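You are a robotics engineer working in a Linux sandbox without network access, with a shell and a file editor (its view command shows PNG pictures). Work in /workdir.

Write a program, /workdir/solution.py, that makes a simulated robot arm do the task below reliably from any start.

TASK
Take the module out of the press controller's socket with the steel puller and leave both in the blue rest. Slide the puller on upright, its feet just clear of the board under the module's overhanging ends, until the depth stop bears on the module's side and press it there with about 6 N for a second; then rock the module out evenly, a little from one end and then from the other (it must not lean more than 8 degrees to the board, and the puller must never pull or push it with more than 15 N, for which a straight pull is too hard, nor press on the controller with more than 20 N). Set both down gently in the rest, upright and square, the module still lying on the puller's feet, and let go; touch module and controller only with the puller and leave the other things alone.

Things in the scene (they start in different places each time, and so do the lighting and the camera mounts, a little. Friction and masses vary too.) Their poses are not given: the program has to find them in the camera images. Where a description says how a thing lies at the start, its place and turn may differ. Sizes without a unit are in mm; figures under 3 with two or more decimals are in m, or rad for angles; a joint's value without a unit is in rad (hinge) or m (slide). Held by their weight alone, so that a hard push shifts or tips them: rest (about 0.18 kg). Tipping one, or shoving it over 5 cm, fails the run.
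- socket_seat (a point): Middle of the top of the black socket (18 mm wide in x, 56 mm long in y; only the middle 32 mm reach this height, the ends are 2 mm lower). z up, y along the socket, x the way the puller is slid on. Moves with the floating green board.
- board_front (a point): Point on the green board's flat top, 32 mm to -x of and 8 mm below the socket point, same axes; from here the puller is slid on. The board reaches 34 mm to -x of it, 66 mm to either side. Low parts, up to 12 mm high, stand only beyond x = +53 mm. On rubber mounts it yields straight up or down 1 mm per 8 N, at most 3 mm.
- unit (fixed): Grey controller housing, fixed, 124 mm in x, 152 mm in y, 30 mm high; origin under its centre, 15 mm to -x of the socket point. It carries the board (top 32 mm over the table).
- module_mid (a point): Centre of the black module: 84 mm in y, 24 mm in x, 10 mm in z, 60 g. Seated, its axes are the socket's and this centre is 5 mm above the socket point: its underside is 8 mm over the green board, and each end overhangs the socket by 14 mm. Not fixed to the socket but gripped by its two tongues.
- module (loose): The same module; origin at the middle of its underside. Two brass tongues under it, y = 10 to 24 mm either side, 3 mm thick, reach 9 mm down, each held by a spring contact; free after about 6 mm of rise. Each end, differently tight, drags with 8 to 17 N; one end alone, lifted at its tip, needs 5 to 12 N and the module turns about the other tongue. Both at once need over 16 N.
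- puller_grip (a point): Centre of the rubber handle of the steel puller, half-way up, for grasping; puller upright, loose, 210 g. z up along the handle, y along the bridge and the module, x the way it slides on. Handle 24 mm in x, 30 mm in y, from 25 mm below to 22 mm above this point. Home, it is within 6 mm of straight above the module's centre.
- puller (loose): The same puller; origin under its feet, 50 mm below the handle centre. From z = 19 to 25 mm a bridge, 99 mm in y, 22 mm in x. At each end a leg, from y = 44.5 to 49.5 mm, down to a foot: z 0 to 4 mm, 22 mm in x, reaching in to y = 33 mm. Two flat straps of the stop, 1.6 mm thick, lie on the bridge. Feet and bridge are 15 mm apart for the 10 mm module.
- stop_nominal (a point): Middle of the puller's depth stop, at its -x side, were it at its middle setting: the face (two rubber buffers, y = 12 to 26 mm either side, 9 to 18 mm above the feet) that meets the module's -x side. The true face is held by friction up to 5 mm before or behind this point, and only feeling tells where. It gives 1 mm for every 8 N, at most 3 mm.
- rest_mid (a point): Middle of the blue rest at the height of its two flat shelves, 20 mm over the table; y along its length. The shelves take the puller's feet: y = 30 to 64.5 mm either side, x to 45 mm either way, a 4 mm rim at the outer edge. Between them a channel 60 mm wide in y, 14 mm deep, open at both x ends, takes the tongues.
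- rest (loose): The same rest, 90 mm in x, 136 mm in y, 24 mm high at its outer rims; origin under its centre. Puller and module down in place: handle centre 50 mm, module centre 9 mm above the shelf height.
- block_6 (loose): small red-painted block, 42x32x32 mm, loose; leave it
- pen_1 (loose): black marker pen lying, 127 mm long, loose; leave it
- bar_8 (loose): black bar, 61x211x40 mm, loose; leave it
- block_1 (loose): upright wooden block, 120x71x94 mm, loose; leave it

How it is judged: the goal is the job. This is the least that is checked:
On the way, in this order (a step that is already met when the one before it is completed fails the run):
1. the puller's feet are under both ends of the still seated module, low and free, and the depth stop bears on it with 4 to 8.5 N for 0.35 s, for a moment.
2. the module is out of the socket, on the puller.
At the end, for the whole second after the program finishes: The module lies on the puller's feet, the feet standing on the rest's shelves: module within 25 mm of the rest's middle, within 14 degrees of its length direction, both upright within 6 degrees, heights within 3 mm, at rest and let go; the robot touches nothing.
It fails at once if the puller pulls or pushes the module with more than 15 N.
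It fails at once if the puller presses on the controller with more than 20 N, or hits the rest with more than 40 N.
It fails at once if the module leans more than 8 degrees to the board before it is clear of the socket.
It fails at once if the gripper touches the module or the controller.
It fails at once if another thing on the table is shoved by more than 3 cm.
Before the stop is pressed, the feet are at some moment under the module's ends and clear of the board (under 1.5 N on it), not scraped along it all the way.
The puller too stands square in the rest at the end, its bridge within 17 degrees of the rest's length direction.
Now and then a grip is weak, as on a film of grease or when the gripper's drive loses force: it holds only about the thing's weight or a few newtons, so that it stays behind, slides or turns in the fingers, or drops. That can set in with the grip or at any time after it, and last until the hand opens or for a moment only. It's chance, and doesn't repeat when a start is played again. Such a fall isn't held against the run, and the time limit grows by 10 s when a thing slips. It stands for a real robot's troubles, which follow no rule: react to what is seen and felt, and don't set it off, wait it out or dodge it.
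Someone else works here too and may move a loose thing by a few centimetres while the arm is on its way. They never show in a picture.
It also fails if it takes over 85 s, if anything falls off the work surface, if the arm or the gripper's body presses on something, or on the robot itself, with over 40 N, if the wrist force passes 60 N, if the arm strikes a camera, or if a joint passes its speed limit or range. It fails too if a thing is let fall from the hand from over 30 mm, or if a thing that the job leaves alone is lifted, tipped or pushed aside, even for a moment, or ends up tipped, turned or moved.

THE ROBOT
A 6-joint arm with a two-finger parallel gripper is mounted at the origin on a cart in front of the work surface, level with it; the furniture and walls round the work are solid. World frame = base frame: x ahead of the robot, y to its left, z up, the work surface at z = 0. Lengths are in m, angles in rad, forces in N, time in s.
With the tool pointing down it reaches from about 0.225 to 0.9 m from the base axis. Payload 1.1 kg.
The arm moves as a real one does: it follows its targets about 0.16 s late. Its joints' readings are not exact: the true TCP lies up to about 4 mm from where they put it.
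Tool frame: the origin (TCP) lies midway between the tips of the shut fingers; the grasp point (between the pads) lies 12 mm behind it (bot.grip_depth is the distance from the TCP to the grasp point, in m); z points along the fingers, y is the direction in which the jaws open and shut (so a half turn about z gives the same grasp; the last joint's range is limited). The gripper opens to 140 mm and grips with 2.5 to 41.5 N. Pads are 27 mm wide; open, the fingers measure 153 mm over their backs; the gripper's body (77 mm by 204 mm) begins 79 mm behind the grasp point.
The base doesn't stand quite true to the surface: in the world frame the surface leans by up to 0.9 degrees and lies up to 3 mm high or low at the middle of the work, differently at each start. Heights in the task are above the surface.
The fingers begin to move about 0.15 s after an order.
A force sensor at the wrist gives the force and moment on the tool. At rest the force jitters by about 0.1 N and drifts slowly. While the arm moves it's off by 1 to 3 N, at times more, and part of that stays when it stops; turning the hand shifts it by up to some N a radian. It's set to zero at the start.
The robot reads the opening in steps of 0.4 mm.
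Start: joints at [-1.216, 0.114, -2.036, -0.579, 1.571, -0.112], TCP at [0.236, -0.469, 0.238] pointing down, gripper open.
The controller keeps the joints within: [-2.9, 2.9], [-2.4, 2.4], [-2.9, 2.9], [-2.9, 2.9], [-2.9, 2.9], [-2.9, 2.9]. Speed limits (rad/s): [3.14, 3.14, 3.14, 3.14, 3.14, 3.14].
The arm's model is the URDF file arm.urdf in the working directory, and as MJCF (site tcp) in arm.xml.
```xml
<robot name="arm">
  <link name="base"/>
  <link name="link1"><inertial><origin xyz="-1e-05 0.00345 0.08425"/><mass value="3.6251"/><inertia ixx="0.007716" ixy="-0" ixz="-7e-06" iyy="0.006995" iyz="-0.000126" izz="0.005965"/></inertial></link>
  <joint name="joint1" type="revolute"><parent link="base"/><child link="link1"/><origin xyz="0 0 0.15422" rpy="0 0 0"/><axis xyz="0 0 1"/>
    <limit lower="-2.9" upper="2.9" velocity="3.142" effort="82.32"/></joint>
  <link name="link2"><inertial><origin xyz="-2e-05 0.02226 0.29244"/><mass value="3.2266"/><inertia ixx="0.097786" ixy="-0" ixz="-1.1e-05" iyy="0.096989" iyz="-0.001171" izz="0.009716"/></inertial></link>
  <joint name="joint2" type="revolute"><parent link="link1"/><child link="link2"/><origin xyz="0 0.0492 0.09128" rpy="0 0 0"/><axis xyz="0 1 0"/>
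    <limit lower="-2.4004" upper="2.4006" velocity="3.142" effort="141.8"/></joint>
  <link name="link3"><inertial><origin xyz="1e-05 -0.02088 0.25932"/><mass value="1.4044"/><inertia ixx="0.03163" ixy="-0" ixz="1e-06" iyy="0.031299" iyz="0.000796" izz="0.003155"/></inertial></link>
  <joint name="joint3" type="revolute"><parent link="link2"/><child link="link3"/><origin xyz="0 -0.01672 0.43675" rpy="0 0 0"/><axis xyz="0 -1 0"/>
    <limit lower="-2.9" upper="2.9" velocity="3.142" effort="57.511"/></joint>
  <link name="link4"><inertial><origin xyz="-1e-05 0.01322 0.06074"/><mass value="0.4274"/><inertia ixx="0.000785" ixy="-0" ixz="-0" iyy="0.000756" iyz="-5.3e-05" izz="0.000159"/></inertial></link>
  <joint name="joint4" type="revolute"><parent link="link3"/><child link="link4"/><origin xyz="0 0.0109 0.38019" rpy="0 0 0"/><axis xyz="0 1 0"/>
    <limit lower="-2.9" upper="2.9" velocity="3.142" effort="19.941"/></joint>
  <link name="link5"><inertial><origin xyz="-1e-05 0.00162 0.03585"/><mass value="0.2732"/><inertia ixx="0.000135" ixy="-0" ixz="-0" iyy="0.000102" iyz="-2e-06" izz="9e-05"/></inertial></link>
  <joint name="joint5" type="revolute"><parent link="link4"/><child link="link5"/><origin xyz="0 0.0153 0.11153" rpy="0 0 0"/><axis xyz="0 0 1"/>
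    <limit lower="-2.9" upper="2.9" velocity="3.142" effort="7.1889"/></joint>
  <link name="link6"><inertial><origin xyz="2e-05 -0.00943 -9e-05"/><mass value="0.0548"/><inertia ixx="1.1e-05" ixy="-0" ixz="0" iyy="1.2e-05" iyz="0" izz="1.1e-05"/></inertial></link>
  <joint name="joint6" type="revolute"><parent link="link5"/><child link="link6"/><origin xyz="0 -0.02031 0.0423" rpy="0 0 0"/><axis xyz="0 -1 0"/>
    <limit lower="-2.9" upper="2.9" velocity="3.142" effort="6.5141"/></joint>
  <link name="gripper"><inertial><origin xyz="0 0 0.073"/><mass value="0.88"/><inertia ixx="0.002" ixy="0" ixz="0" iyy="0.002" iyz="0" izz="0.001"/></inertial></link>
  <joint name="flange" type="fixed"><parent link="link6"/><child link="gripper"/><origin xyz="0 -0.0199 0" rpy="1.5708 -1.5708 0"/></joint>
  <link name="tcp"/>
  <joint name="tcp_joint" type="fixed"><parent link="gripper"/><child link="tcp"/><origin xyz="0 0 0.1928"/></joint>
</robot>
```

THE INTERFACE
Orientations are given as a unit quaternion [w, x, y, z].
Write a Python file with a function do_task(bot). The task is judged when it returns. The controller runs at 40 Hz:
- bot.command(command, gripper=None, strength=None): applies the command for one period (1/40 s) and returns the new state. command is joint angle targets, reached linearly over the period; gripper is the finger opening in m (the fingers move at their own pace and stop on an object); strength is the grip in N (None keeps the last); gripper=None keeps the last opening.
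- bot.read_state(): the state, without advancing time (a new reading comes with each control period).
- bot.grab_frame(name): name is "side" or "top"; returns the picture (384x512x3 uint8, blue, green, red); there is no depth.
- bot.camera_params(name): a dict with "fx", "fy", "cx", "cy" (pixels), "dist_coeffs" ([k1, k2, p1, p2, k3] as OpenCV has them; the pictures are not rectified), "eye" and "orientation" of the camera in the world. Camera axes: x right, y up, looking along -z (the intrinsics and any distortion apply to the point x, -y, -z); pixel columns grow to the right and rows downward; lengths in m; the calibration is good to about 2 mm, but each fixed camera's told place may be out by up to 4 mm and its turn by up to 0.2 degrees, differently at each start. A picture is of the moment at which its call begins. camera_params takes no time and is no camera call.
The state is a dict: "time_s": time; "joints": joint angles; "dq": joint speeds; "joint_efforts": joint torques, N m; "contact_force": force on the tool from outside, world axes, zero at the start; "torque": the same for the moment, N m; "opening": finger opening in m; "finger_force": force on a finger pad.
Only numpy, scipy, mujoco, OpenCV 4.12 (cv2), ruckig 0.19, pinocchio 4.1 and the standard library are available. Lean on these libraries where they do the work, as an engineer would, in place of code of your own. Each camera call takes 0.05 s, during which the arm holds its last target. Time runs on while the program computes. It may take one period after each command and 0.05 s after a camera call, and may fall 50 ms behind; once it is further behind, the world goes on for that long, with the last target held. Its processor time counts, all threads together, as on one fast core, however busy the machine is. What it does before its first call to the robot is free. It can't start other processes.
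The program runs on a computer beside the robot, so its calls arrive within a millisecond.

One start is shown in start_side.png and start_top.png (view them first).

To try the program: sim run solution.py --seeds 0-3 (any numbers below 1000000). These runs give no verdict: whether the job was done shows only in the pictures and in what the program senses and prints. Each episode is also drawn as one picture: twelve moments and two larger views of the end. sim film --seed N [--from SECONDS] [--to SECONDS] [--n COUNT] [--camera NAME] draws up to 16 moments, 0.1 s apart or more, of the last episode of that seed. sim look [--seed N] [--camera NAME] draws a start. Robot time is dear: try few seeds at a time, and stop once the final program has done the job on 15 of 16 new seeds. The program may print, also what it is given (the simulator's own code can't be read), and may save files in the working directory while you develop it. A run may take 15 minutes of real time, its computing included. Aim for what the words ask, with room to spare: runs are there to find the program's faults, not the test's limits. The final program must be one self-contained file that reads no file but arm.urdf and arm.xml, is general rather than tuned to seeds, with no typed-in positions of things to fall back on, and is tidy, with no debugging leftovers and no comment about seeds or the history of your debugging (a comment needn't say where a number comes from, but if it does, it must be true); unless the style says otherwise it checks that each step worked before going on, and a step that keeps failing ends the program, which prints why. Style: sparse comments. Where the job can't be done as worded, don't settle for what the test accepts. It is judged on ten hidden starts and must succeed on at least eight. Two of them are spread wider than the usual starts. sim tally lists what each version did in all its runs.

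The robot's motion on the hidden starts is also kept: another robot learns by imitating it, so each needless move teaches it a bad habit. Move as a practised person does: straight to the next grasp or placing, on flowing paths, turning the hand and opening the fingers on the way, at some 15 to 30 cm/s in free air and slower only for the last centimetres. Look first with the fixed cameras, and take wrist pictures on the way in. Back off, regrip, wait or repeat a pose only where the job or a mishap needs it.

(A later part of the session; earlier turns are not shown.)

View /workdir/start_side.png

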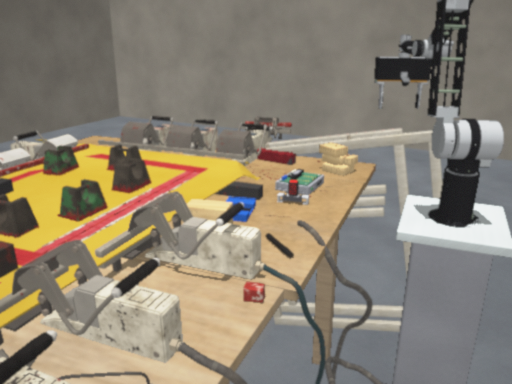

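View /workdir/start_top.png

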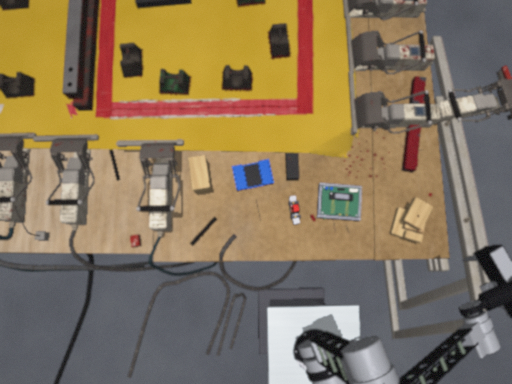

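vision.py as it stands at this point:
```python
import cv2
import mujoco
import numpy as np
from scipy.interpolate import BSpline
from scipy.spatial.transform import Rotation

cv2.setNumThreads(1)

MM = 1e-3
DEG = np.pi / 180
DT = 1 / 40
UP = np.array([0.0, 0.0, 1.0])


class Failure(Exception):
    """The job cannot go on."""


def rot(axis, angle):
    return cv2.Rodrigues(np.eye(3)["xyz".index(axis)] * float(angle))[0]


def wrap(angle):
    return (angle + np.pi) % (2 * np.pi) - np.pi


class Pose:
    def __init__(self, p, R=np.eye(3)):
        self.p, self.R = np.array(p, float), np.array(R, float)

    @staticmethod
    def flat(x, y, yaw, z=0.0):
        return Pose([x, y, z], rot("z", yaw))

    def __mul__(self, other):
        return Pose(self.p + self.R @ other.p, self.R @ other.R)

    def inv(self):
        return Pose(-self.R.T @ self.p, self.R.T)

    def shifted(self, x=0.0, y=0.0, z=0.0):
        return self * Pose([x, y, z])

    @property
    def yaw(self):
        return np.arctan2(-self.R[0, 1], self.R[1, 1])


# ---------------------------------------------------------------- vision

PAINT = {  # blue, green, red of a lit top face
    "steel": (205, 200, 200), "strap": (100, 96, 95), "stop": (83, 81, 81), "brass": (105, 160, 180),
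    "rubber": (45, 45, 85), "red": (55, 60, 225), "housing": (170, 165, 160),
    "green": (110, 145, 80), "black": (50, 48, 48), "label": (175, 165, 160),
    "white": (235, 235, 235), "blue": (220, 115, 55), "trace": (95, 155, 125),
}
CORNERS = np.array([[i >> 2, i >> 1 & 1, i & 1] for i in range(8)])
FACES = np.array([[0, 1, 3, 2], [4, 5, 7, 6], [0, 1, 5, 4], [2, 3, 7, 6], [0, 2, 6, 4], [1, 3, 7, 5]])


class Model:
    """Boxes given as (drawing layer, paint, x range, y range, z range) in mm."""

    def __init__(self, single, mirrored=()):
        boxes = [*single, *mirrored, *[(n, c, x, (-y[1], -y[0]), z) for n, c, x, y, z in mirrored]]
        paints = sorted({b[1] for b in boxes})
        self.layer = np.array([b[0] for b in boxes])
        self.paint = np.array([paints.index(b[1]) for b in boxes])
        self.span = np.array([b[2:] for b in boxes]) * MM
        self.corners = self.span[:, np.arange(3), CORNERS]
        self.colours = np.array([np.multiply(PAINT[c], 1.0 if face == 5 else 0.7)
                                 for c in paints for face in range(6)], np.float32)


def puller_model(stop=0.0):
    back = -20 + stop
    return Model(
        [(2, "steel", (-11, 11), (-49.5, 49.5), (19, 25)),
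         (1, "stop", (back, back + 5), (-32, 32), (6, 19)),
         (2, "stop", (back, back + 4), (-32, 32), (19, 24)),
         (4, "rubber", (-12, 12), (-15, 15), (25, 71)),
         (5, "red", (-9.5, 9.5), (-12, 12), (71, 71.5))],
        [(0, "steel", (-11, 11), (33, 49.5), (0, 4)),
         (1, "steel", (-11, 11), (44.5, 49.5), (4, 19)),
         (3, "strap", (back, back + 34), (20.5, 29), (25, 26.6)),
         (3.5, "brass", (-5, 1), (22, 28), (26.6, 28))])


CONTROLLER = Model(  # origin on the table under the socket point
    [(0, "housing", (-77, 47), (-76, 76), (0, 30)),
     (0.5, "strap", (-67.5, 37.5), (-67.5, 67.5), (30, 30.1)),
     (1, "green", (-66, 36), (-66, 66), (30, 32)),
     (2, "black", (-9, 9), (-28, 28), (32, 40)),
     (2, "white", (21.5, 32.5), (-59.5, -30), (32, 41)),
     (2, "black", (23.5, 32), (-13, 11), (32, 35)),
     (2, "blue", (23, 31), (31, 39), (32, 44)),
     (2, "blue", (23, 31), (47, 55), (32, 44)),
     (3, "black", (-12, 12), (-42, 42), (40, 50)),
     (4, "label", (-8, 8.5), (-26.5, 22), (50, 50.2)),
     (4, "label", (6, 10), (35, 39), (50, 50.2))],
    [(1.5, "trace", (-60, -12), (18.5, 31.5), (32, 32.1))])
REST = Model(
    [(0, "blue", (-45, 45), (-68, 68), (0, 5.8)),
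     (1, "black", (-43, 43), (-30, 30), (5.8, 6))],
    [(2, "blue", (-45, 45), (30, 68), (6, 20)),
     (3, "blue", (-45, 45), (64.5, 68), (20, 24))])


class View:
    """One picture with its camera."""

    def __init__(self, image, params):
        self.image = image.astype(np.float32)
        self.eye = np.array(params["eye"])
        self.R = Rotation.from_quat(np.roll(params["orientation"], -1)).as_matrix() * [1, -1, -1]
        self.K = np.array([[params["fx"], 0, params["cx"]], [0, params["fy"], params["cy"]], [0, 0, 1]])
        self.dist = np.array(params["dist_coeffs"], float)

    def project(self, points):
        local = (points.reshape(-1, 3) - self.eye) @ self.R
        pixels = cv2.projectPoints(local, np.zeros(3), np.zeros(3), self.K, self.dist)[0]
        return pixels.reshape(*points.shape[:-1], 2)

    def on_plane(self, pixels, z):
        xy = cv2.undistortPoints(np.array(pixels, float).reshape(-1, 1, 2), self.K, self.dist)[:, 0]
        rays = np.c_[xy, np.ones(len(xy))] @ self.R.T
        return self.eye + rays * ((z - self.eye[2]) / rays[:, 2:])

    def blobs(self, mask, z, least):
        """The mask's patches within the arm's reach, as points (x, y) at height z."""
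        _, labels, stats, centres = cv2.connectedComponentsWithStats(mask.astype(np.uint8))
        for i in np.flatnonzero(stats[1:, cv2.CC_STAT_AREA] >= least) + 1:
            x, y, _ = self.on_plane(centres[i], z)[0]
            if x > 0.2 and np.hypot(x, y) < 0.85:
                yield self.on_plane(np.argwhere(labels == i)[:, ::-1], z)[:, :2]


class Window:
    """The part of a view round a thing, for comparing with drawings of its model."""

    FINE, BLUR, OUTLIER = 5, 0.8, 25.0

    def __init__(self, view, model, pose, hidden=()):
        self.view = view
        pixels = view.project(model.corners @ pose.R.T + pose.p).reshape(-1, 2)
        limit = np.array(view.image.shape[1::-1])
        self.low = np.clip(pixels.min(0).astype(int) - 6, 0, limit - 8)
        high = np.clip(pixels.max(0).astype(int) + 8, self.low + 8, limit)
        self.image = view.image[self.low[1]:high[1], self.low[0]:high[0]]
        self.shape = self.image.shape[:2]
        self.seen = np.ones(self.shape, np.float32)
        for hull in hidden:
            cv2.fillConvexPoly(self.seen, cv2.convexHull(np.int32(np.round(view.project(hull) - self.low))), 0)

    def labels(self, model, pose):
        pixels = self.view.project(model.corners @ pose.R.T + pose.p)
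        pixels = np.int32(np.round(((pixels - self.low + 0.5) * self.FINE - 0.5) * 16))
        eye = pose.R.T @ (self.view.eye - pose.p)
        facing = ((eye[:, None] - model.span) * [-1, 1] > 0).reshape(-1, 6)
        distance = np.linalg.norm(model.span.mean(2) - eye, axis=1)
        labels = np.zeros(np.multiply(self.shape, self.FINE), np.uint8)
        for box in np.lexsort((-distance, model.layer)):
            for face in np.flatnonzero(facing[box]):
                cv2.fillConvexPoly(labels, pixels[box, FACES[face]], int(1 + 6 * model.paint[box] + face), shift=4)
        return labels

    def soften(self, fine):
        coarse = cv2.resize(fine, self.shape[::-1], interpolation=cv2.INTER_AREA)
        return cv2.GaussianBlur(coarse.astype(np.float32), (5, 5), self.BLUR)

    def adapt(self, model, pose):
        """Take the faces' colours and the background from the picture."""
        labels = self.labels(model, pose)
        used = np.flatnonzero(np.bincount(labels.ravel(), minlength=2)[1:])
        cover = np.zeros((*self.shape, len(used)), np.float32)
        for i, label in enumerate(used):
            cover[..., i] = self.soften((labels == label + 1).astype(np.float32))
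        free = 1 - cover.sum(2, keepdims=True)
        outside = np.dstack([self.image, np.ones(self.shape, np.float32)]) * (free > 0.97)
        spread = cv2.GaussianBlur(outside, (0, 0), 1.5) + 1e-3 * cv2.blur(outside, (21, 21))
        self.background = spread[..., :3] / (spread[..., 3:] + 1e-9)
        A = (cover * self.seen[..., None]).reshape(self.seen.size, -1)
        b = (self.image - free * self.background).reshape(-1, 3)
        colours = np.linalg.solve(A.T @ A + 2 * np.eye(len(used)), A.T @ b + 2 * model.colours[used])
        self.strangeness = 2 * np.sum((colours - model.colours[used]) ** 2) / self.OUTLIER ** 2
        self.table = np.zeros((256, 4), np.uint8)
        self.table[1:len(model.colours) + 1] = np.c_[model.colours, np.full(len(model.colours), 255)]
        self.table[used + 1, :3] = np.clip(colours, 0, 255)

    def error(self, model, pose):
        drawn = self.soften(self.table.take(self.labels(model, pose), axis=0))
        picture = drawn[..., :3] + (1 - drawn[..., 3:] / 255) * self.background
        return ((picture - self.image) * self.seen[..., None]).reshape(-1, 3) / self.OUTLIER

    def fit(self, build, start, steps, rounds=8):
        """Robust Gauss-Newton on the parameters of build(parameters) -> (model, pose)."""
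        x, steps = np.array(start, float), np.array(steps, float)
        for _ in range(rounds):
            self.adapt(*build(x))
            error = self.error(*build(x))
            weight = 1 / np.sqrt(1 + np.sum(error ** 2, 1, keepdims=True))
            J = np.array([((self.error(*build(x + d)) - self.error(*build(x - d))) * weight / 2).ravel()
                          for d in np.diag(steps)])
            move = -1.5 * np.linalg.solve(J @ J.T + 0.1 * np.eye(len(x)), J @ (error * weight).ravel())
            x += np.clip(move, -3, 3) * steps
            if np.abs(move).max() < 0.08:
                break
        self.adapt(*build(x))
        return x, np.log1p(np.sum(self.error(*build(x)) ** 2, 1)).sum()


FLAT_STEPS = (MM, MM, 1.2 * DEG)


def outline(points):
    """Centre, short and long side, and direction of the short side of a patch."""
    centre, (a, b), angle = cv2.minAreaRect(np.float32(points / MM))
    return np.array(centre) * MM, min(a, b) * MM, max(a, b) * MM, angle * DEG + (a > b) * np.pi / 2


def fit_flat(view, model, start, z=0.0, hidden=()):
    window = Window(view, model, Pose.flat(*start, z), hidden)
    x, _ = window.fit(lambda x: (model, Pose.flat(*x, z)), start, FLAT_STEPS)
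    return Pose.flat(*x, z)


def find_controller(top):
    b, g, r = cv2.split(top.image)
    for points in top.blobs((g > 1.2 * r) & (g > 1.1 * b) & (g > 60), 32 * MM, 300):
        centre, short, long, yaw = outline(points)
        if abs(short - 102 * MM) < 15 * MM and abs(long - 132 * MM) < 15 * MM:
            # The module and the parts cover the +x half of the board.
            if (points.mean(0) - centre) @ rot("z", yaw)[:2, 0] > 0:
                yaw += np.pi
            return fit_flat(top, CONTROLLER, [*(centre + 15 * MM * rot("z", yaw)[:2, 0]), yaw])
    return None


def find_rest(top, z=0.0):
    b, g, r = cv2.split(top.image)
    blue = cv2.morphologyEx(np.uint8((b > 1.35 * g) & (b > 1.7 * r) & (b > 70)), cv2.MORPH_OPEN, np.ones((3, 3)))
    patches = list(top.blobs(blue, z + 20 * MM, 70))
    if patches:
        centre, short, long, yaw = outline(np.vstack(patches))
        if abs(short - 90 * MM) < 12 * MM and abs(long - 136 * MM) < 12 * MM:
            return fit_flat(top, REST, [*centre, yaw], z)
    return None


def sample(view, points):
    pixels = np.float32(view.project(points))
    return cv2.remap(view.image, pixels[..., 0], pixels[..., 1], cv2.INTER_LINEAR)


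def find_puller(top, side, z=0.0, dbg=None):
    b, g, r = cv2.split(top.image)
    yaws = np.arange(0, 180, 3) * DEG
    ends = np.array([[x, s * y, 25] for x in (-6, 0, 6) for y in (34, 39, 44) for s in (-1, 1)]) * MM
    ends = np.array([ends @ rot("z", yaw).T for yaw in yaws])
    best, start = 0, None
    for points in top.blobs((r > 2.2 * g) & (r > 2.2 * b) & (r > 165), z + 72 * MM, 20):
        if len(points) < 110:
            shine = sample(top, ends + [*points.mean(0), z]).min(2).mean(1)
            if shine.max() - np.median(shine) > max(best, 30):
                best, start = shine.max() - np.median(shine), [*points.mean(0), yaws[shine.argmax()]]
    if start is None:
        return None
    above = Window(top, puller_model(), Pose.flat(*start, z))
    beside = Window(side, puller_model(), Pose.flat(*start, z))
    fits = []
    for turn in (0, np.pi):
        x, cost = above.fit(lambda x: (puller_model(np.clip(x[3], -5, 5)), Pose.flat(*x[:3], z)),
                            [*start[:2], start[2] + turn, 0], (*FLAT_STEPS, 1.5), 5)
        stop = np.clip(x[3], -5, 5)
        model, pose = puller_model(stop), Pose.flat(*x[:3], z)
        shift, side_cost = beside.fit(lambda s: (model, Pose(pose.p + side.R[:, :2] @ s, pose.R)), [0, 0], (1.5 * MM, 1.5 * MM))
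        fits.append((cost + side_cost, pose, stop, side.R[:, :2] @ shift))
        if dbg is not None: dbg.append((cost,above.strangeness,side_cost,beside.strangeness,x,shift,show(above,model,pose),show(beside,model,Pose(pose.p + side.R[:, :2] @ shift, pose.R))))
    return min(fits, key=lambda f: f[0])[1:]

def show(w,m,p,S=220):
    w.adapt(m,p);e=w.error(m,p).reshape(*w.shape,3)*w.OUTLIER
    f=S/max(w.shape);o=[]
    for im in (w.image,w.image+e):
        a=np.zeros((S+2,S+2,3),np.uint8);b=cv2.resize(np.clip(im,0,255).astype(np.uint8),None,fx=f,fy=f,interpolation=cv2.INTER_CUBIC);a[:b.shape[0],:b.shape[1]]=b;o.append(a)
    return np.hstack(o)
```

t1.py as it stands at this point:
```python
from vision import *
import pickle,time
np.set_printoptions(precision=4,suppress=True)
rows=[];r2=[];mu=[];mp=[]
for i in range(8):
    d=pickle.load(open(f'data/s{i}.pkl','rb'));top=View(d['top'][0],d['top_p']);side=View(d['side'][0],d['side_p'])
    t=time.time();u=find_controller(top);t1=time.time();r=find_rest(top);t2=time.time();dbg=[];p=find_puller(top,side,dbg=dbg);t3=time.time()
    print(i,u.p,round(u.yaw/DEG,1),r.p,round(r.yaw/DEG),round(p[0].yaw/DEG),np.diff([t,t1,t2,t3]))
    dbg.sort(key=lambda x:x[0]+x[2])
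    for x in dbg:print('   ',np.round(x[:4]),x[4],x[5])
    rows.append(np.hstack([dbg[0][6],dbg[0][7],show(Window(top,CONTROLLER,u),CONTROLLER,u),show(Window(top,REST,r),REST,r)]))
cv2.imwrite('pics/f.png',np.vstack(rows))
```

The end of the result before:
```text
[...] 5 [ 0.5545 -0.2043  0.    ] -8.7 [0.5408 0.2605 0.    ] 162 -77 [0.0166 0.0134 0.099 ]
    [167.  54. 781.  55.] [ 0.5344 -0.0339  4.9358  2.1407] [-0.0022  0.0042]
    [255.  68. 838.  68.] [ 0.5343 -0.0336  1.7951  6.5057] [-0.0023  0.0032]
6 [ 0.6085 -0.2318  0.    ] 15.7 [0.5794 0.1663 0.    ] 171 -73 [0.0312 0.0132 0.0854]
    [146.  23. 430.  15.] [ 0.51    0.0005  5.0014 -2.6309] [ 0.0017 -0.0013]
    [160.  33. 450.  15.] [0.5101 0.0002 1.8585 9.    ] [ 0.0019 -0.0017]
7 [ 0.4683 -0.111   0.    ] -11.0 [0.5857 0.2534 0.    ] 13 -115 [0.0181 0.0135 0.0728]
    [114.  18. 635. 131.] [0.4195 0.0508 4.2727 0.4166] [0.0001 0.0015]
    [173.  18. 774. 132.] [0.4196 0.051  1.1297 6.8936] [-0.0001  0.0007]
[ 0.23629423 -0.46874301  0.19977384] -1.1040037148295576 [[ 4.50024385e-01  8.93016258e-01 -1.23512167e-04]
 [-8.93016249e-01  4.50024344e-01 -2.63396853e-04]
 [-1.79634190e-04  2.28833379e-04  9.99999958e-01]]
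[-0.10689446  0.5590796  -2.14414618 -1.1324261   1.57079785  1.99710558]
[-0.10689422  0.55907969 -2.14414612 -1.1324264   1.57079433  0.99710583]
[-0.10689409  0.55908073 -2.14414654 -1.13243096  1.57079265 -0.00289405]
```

```bash
cd /workdir; cat > grab.py <<'E'
import pickle
def do_task(bot):
    d={}
    for n in ('top','side'):
        d[n]=[bot.grab_frame(n)]; d[n+'_p']=bot.camera_params(n)
    f='data/g_%.7f.pkl'%d['top_p']['eye'][0]
    pickle.dump(d,open(f,'wb')); print('FILE',f)
E
cat > run.sh <<'E'
#!/bin/bash
# usage: run.sh program seeds prefix
sim run $1 --seeds $2 > out.txt 2>&1
awk -v p=$3 '/^seed/{s=$2;sub(":","",s)} /FILE/{system("mv " $2 " data/" p s ".pkl")}' out.txt
grep -v FILE out.txt
E
chmod +x run.sh; ./run.sh grab.py 8-31 s | tail -1
python3 - <<'E'
s=open('vision.py').read()
s=s.replace('''    def fit(self, build''','''    def mismatch(self, model, pose):
        """A cost that allows shadows on the background but keeps each paint's hue."""
        self.adapt(model, pose)
        found = self.table[1:len(model.colours) + 1, :3]
        steel = found[6 * model.paint[0] + 5] / model.colours[6 * model.paint[0] + 5]
        shade = np.clip(found.sum(1) / model.colours.sum(1), 0.6, 1.35)
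        found[:] = np.minimum(model.colours * shade[:, None] * steel / steel.mean(), 255)
        drawn = self.soften(self.table.take(self.labels(model, pose), axis=0))
        weights = np.array([[-1 / 12, 0, 1 / 12], [1 / 75, 1 / 75, 1 / 75]]).T
        behind = (1 - drawn[..., 3:] / 255) * self.background @ weights
        left = (self.image - drawn[..., :3]) @ weights
        light = np.clip((left * behind).sum(2) / ((behind ** 2).sum(2) + 1e-9), 0.45, 1.4)
        return np.log1p(((left - light[..., None] * behind) ** 2).sum(2) * self.seen).sum()

    def fit(self, build''')
s=s.replace("        self.strangeness = 2 * np.sum((colours - model.colours[used]) ** 2) / self.OUTLIER ** 2\n","").replace("back = -20 + stop","back = -19.5 + stop")
a=s.index('    fits = []');b=s.index('def show')
s=s[:a]+'''    x, _ = above.fit(lambda x: (PULLER, Pose.flat(*x, z)), start, FLAT_STEPS)
    pose = Pose.flat(*x, z)
    across = side.R[:, :2]
    shift = across @ beside.fit(lambda s: (PULLER, Pose(across @ s) * pose), [0, 0], (1.5 * MM, 1.5 * MM))[0]
    turns = [pose, pose * Pose.flat(0, 0, np.pi)]
    costs = np.array([[(above.mismatch(model, p), beside.mismatch(model, Pose(shift) * p)) for model in STOP_SETTINGS] for p in turns])
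    if dbg is not None: dbg.append(costs);k=costs.sum(2).min(1).argmin();m=STOP_SETTINGS[costs[k].sum(1).argmin()];dbg.append(np.hstack([show(above,m,turns[k],150),show(beside,m,Pose(shift)*turns[k],150)]))
    return turns[costs.sum(2).min(1).argmin()], shift

'''+s[b:]
a=s.index('def puller_model');b=s.index('CONTROLLER =')
s=s[:a]+'''def puller_model(stop=None):
    """The puller with its depth stop at a setting in mm, or without the stop's plate."""
    single = [(2, "steel", (-11, 11), (-49.5, 49.5), (19, 25)),
              (4, "rubber", (-12, 12), (-15, 15), (25, 71)),
              (5, "red", (-9.5, 9.5), (-12, 12), (71, 71.5))]
    strap = (-14, 14)
    if stop is not None:
        strap = (stop - 19.5, stop + 14.5)
        single += [(1, "stop", (strap[0], strap[0] + 5), (-32, 32), (6, 19)),
                   (2, "stop", (strap[0], strap[0] + 4), (-32, 32), (19, 24))]
    return Model(single, [(0, "steel", (-11, 11), (33, 49.5), (0, 4)),
                          (1, "steel", (-11, 11), (44.5, 49.5), (4, 19)),
                          (3, "strap", strap, (20.5, 29), (25, 26.6)),
                          (3.5, "brass", (-3, 3), (22, 28), (26.6, 28))])


PULLER = puller_model()
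STOP_SETTINGS = [puller_model(stop) for stop in (-4, -2, 0, 2, 4)]
'''+s[b:]
s=s.replace('puller_model(), Pose','PULLER, Pose')
open('vision.py','w').write(s)
E
cat > t1.py <<'E'
from vision import *
import pickle,time
np.set_printoptions(precision=3,suppress=True)
rows=[]
for i in range(32):
    d=pickle.load(open(f'data/s{i}.pkl','rb'));top=View(d['top'][0],d['top_p']);side=View(d['side'][0],d['side_p'])
    t=time.time();u=find_controller(top);r=find_rest(top);dbg=[];p=find_puller(top,side,dbg=dbg);t3=time.time()
    if None in(u,r,p):print(i,u,r,p);continue
    c=dbg[0];k=c.sum(2).min(1).argmin();j=c.sum(2).argmin(1)
    print(i,u.p[:2],round(u.yaw/DEG),r.p[:2],round(r.yaw/DEG),p[0].p[:2],round(p[0].yaw/DEG),'margin',np.round(c[1-k,j[1-k]]-c[k,j[k]]),j[k],round(t3-t,2))
    rows.append(cv2.putText(dbg[1],str(i),(2,14),0,.5,(255,255,255)))
rows+=[rows[0]*0]*3
cv2.imwrite('pics/f.png',np.vstack([np.hstack(rows[j:j+3]) for j in range(0,len(rows)-3,3)]))
E
python3 t1.py
```

View /workdir/pics/f.png

```text
24 run
0 [ 0.565 -0.11 ] -20 [0.486 0.239] 166 [0.45 0.02] 133 margin [139. 204.] 0 0.13
1 [ 0.63 -0.15] 18 [0.574 0.201] 176 [ 0.478 -0.066] 99 margin [ 15. 197.] 2 0.1
2 [ 0.58  -0.154] 14 [0.504 0.237] 4 [0.483 0.002] 159 margin [128.  79.] 1 0.12
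3 [ 0.596 -0.087] 3 [0.562 0.161] 166 [ 0.446 -0.07 ] 51 margin [40. 62.] 2 0.11
4 [0.598 0.172] -17 [ 0.567 -0.112] 167 [ 0.448 -0.033] 83 margin [ 81. 139.] 2 0.12
5 [ 0.555 -0.204] -9 [0.541 0.261] 162 [ 0.534 -0.034] -77 margin [15. 19.] 4 0.1
6 [ 0.608 -0.232] 16 [0.579 0.166] 171 [0.51 0.  ] -73 margin [53. 47.] 0 0.13
7 [ 0.468 -0.111] -11 [0.586 0.253] 13 [0.42  0.051] 65 margin [-23.  28.] 4 0.09
8 [ 0.556 -0.155] -5 [0.513 0.068] 9 [ 0.422 -0.101] 163 margin [90. 78.] 4 0.11
9 [ 0.499 -0.053] 11 [0.614 0.19 ] 17 [0.491 0.104] 38 margin [ 26. 123.] 4 0.13
10 [ 0.517 -0.159] 4 [0.565 0.167] 170 [0.434 0.063] -180 margin [58. 68.] 4 0.1
11 [ 0.563 -0.111] 16 [0.567 0.165] 168 [0.478 0.043] 114 margin [106. 171.] 3 0.11
12 [ 0.453 -0.089] -13 [0.489 0.263] 164 [0.504 0.106] -140 margin [ 54. -45.] 4 0.12
13 [ 0.572 -0.158] -10 [0.613 0.248] 160 [0.51  0.018] -135 margin [28. 32.] 4 0.09
14 [ 0.553 -0.121] 20 [0.536 0.13 ] 168 [0.446 0.009] -157 margin [83. 19.] 2 0.12
15 [0.506 0.098] -18 [ 0.577 -0.208] 174 [ 0.461 -0.086] 165 margin [76. 92.] 3 0.14
16 [0.552 0.189] 12 [ 0.578 -0.129] 16 [0.533 0.032] -28 margin [ 6. 39.] 2 0.12
17 [0.551 0.228] -10 [ 0.548 -0.173] 171 [0.503 0.054] 65 margin [ 45. 144.] 2 0.11
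18 [ 0.568 -0.092] -17 [0.602 0.272] 3 [0.505 0.08 ] -87 margin [34. 88.] 0 0.1
19 None <vision.Pose object at 0x7f459ebc33b0> (<vision.Pose object at 0x7f459ebc2570>, array([ 0.001,  0.001, -0.001]))
20 None <vision.Pose object at 0x7f459ebc3b90> (<vision.Pose object at 0x7f459e895010>, array([0.005, 0.001, 0.004]))
21 [0.602 0.167] 0 [ 0.475 -0.117] 167 [0.479 0.058] -164 margin [61. 29.] 3 0.12
22 [ 0.478 -0.116] 6 [0.618 0.27 ] 13 [0.496 0.099] 54 margin [64. 86.] 2 0.11
23 <vision.Pose object at 0x7f459ebc2690> <vision.Pose object at 0x7f459ebc27b0> None
24 [ 0.501 -0.102] 0 [0.565 0.177] 163 [0.442 0.039] 68 margin [ 37. 105.] 3 0.11
25 None <vision.Pose object at 0x7f459ebc2570> (<vision.Pose object at 0x7f459e895010>, array([0.001, 0.   , 0.001]))
26 [0.585 0.17 ] 9 [ 0.464 -0.149] 167 [0.537 0.006] -175 margin [143.  93.] 0 0.1
27 [0.524 0.196] 8 [ 0.491 -0.075] 4 [0.476 0.055] 89 margin [ 1. 40.] 4 0.11
28 [0.619 0.243] -18 [ 0.568 -0.086] 18 [0.422 0.146] -57 margin [-6. 61.] 3 0.11
29 [0.573 0.176] -9 [ 0.597 -0.236] 176 [ 0.515 -0.098] 26 margin [37. 43.] 4 0.09
30 [0.484 0.087] 4 [ 0.581 -0.212] 164 [ 0.476 -0.068] -19 margin [51. 46.] 0 0.11
31 [ 0.525 -0.172] -1 [0.592 0.16 ] 167 [ 0.528 -0.002] -40 margin [13. 35.] 4 0.11
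```

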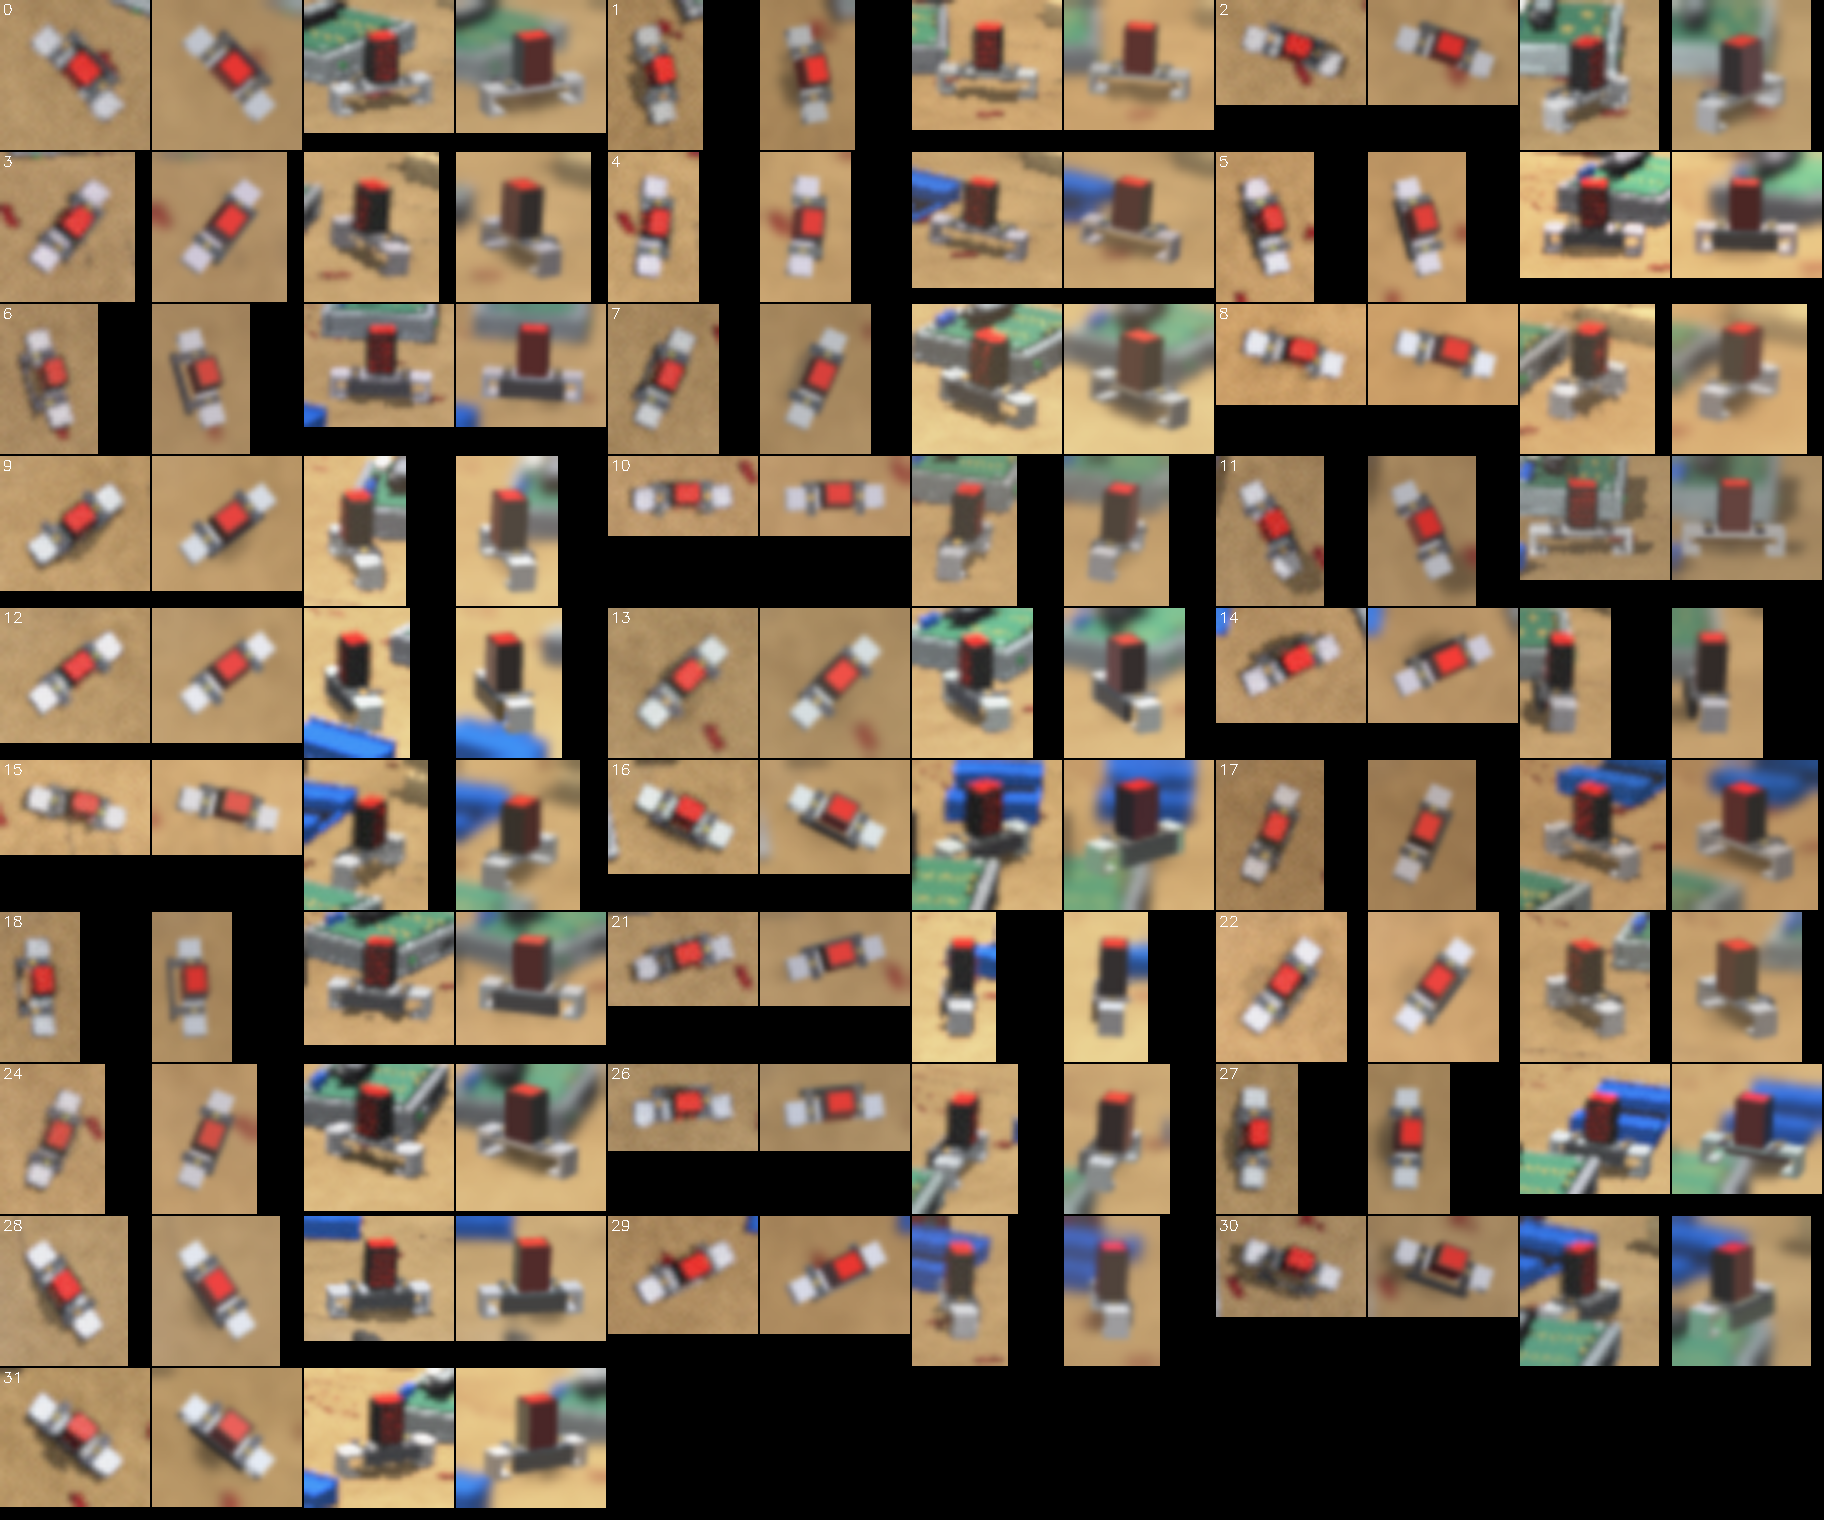

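```bash
cd /workdir; cat > t4.py <<'E'
from vision import *
import pickle
np.set_printoptions(precision=3,suppress=True,linewidth=200)
ims=[]
for i in (19,20,23,25):
    d=pickle.load(open(f'data/s{i}.pkl','rb'));top=View(d['top'][0],d['top_p']);b,g,r=cv2.split(top.image)
    m=(g > 1.2 * r) & (g > 1.1 * b) & (g > 60);m2=(r > 2.2 * g) & (r > 2.2 * b) & (r > 165)
    a=d['top'][0];k=a.copy();k[m]=(0,255,0);k[m2]=(255,0,255)
    ims.append(cv2.resize(np.hstack([a[140:260,190:400],k[140:260,190:400],d['side'][0][130:250,190:350]]),None,fx=3,fy=3,interpolation=cv2.INTER_CUBIC))
cv2.imwrite('pics/f.png',np.vstack(ims))
for i in (5,6,7,12,13,18,27,28,31,1,4,17):
    d=pickle.load(open(f'data/s{i}.pkl','rb'));top=View(d['top'][0],d['top_p']);side=View(d['side'][0],d['side_p'])
    p,sh=find_puller(top,side);p=Pose(sh)*p;s=np.sign((p.R.T@(side.eye-p.p))[0])
    pts=np.array([[[s*17,y,z] for y in np.linspace(-20,20,9)] for z in range(28,0,-3)])*MM
    v=sample(side,pts@p.R.T+p.p).mean(1);print(i,v.mean(1).round(),(v[:,2]-v[:,0]).round())
E
python3 t4.py
```

View /workdir/pics/f.png

```text
5 [ 90.  80.  66.  59.  60.  67.  79.  91. 101. 120.] [ 7.  2.  0. -0.  2. 11. 26. 42. 54. 69.]
6 [110. 114. 101.  83.  71.  68.  70.  75.  85.  98.] [ 2. -4. -6. -5. -5. -4. -0. 13. 31. 47.]
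7 [115. 106.  92.  84.  82.  82.  86.  93. 105. 126.] [13. 11. 13. 15. 16. 18. 23. 34. 46. 60.]
12 [ 85.  77.  75.  82.  95. 110. 124. 139. 155. 171.] [ 4.  6.  9. 17. 30. 46. 59. 70. 78. 74.]
13 [ 97.  84.  79.  80.  86.  93. 100. 107. 118. 137.] [-4. -4. -4. -2.  3. 13. 27. 42. 56. 70.]
18 [117. 119. 100.  80.  70.  69.  71.  80.  97. 117.] [ 3. -2. -4. -3. -2. -2.  2. 17. 40. 59.]
27 [101.  88.  76.  78.  97. 120. 128. 127. 124. 127.] [-3. -4. -4. -4. -6. -6. -3.  1.  5. 13.]
28 [100.  89.  75.  68.  67.  70.  75.  81.  90.  99.] [-3. -6. -6. -5. -4.  1. 13. 27. 38. 44.]
31 [ 87.  76.  68.  66.  70.  80.  84.  84.  87. 104.] [ 0. -3. -4. -3.  3. 15. 29. 36. 42. 54.]
1 [122. 130. 134. 145. 150. 137. 114.  98.  98. 113.] [ 5. 13. 36. 67. 81. 76. 62. 51. 51. 61.]
4 [113. 124. 135. 140. 129. 109.  95.  95. 107. 119.] [10. 24. 51. 68. 66. 54. 46. 49. 62. 75.]
17 [107. 117. 118. 110.  98.  90.  88.  96. 114. 130.] [13. 24. 39. 44. 39. 36. 39. 51. 68. 80.]
```

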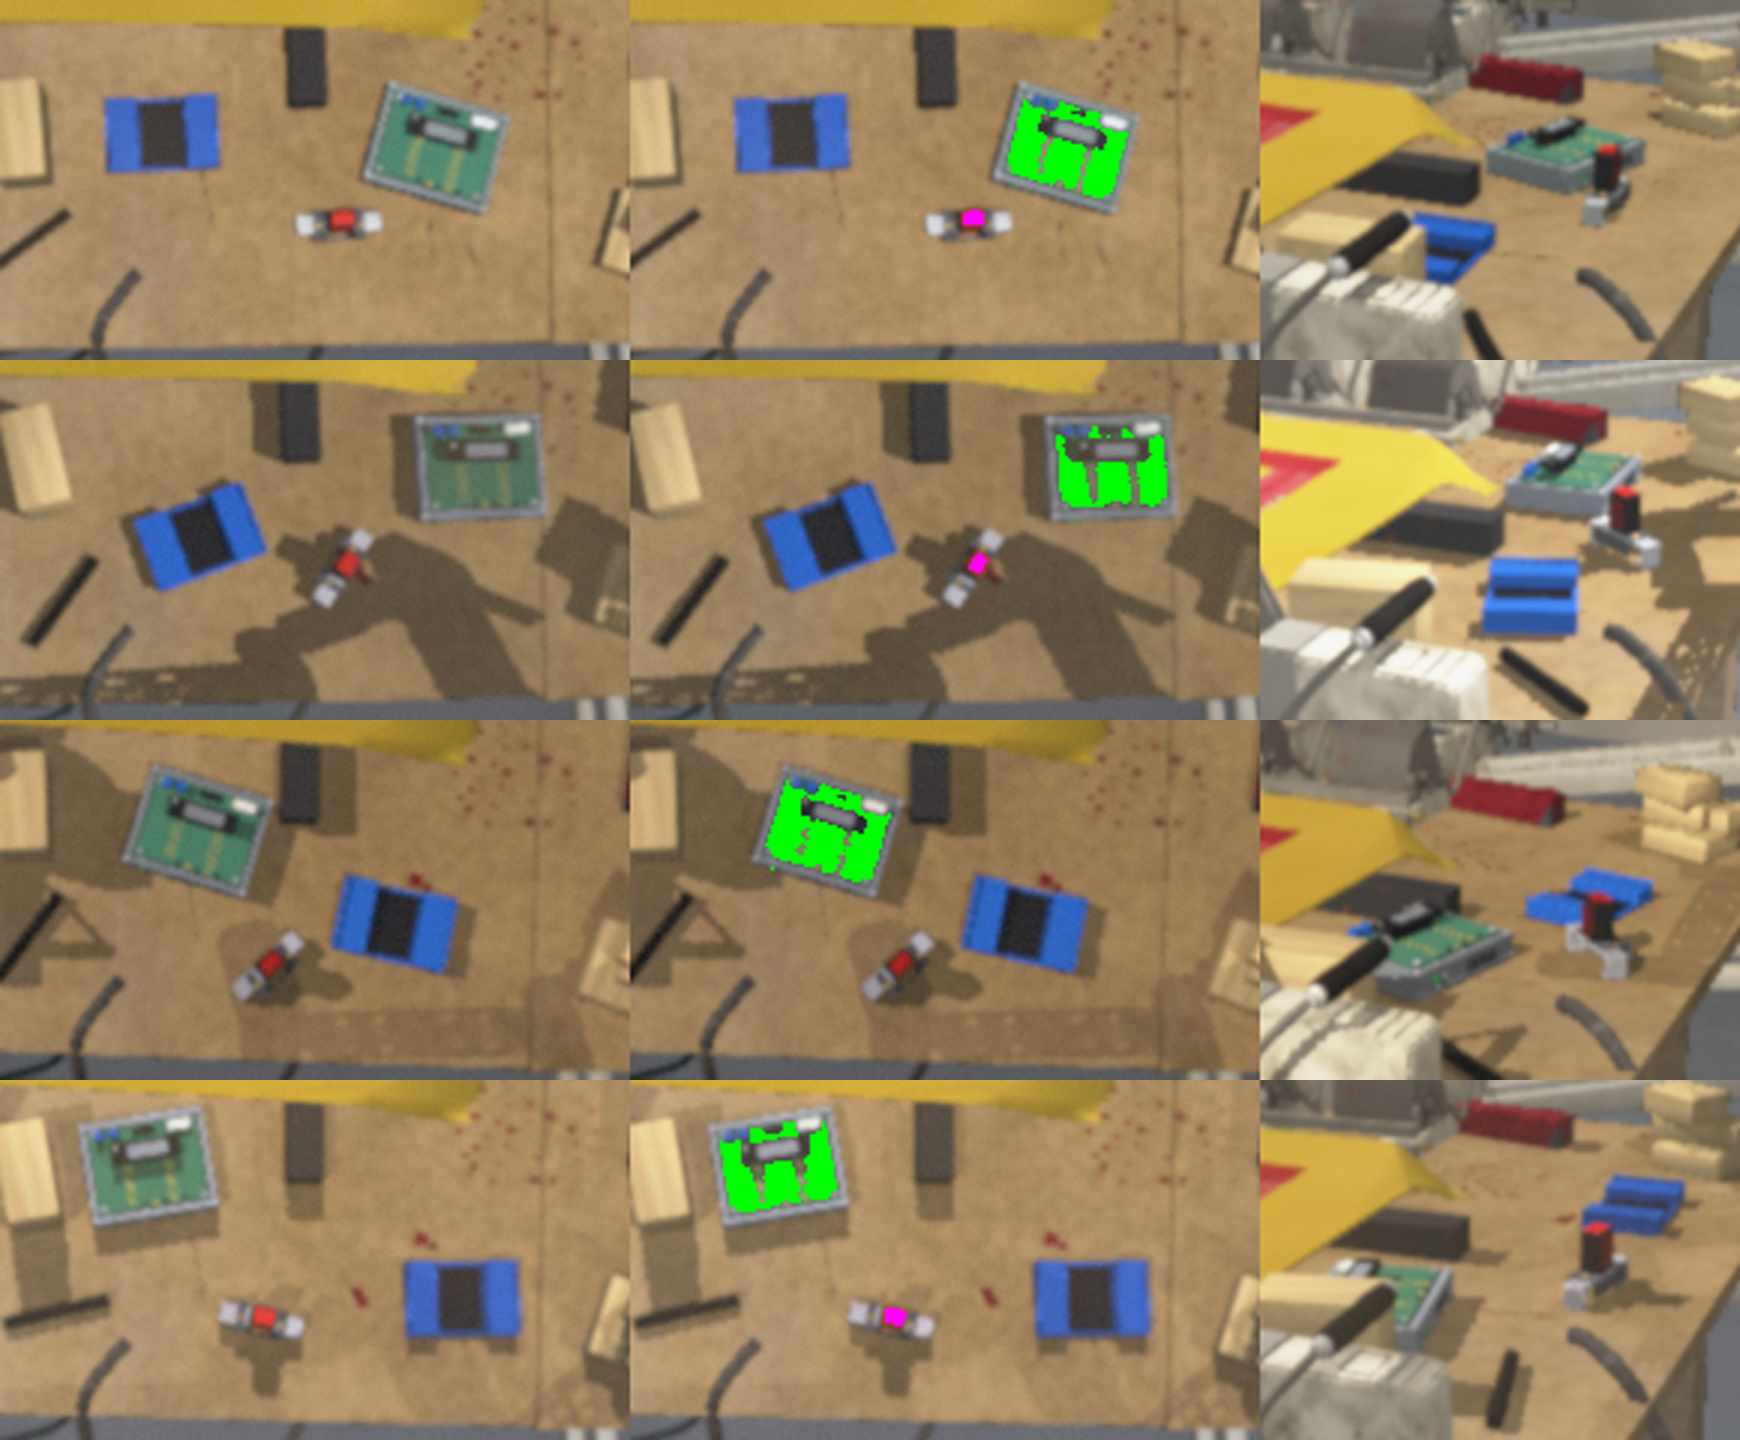

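```bash
cd /workdir; python3 - <<'E'
import pickle,numpy as np
print([[round(pickle.load(open(f'data/s{i}.pkl','rb'))[n][0].mean()) for i in range(32)] for n in('top','side')])
s=open('vision.py').read()
s=s.replace("self.image = image.astype(np.float32)","self.image = image.astype(np.float32) * np.float32(115 / image[::4, ::4].mean())")
s=s.replace('''    for points in top.blobs((g > 1.2 * r) & (g > 1.1 * b) & (g > 60), 32 * MM, 300):''','''    green = np.uint8((g > 1.1 * r) & (g > 1.08 * b) & (g > 45))
    green = cv2.morphologyEx(cv2.medianBlur(green, 3), cv2.MORPH_CLOSE, np.ones((5, 5)))
    for points in top.blobs(green, 32 * MM, 300):''')
s=s.replace("(r > 2.2 * g) & (r > 2.2 * b) & (r > 165), z + 72 * MM, 20","(r > 2 * g) & (r > 2 * b) & (r > 150), z + 72 * MM, 18")
s=s.replace("(-32, 32), (6, 19)","(-31, 31), (10, 19)").replace("(-32, 32), (19, 24)","(-31, 31), (19, 26.5)").replace('(strap[0], strap[0] + 4)','(strap[0], strap[0] + 3)').replace('(strap[0], strap[0] + 5)','(strap[0], strap[0] + 6)')
s=s.replace('''        found[:] = np.minimum(model.colours * shade[:, None] * steel / steel.mean(), 255)
''','''        plain = model.colours * shade[:, None] * steel / steel.mean()
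        found[:] = np.clip(plain + np.clip(found - plain, -6, 6), 0, 255)
''')
open('vision.py','w').write(s)
E
python3 t1.py
```

```text
[[120, 114, 121, 118, 119, 116, 106, 104, 120, 118, 123, 117, 118, 119, 122, 121, 120, 106, 114, 114, 109, 115, 122, 105, 109, 123, 116, 109, 118, 117, 111, 118], [120, 123, 130, 114, 114, 120, 116, 124, 127, 130, 127, 127, 124, 128, 116, 111, 112, 114, 120, 110, 130, 126, 115, 121, 112, 109, 120, 121, 120, 124, 117, 124]]
0 [ 0.565 -0.11 ] -19 [0.486 0.239] 166 [0.45 0.02] 132 margin [111. 166.] 0 0.15
1 [ 0.63 -0.15] 18 [0.574 0.201] 176 [ 0.478 -0.066] 99 margin [ 19. 223.] 3 0.14
2 [ 0.58  -0.154] 14 [0.504 0.237] 4 [0.483 0.002] 159 margin [81. 16.] 2 0.13
3 [ 0.596 -0.087] 3 [0.562 0.161] 166 [ 0.446 -0.07 ] 51 margin [19. 34.] 3 0.13
4 [0.598 0.172] -17 [ 0.567 -0.112] 167 [ 0.448 -0.033] 83 margin [ 54. 166.] 3 0.13
5 [ 0.555 -0.204] -9 [0.541 0.261] 162 [ 0.534 -0.034] -77 margin [15. 63.] 3 0.12
6 [ 0.608 -0.232] 16 [0.579 0.166] 171 [0.51 0.  ] -73 margin [52. 36.] 0 0.14
7 [ 0.468 -0.111] -11 [0.586 0.253] 13 [0.42  0.051] -115 margin [16. 52.] 1 0.1
8 [ 0.556 -0.155] -5 [0.513 0.068] 9 [ 0.422 -0.101] 163 margin [60. 33.] 4 0.11
9 [ 0.499 -0.053] 11 [0.614 0.19 ] 17 [0.491 0.104] 38 margin [25. 53.] 4 0.15
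10 [ 0.517 -0.159] 4 [0.565 0.167] 170 [0.434 0.063] -180 margin [44. 29.] 4 0.09
11 [ 0.563 -0.111] 16 [0.567 0.165] 168 [0.478 0.043] 114 margin [ 75. 153.] 3 0.13
12 [ 0.453 -0.089] -13 [0.489 0.263] 164 [0.504 0.106] -140 margin [54. 22.] 4 0.12
13 [ 0.572 -0.158] -10 [0.613 0.248] 160 [0.51  0.018] -135 margin [28. 56.] 4 0.11
14 [ 0.553 -0.121] 20 [0.536 0.13 ] 168 [0.446 0.009] -157 margin [66. 19.] 2 0.12
15 [0.506 0.098] -18 [ 0.577 -0.208] 174 [ 0.461 -0.086] 165 margin [42. 54.] 3 0.12
16 [0.552 0.189] 12 [ 0.578 -0.129] 16 [0.533 0.032] -28 margin [ 7. 83.] 2 0.13
17 [0.551 0.228] -10 [ 0.548 -0.173] 171 [0.503 0.054] 65 margin [ 33. 102.] 3 0.11
18 [ 0.568 -0.092] -17 [0.602 0.272] 3 [0.505 0.08 ] -87 margin [35. 64.] 0 0.1
19 [ 0.557 -0.09 ] -18 [0.569 0.242] 2 [0.454 0.035] 1 margin [-12.  37.] 3 0.09
20 [ 0.599 -0.162] 1 [0.507 0.178] 20 [0.465 0.009] -125 margin [ 3. 70.] 2 0.12
21 [0.602 0.167] 1 [ 0.475 -0.117] 167 [0.479 0.058] -164 margin [50. 36.] 3 0.11
22 [ 0.478 -0.116] 6 [0.618 0.27 ] 14 [0.496 0.099] 54 margin [55. 53.] 2 0.1
23 [0.597 0.174] -16 [ 0.477 -0.06 ] 169 [0.422 0.093] 43 margin [ 32. 114.] 0 0.11
24 [ 0.501 -0.102] 0 [0.565 0.177] 163 [0.442 0.039] 68 margin [ 32. 100.] 3 0.14
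25 [0.621 0.25 ] 11 [ 0.456 -0.133] 2 [0.425 0.108] -11 margin [-9. 78.] 3 0.11
26 [0.585 0.17 ] 9 [ 0.464 -0.149] 167 [0.537 0.006] -175 margin [115.  53.] 0 0.11
27 [0.524 0.196] 8 [ 0.491 -0.075] 4 [0.476 0.055] 89 margin [-7. 14.] 4 0.13
28 [0.619 0.243] -18 [ 0.568 -0.086] 18 [0.422 0.146] -57 margin [-7. 69.] 2 0.14
29 [0.573 0.176] -9 [ 0.597 -0.236] 176 [ 0.515 -0.098] 26 margin [34. 15.] 4 0.11
30 [0.484 0.087] 4 [ 0.581 -0.212] 164 [ 0.476 -0.068] -19 margin [39. 71.] 0 0.11
31 [ 0.525 -0.172] -1 [0.592 0.16 ] 167 [ 0.528 -0.002] -40 margin [13. 51.] 4 0.13
```

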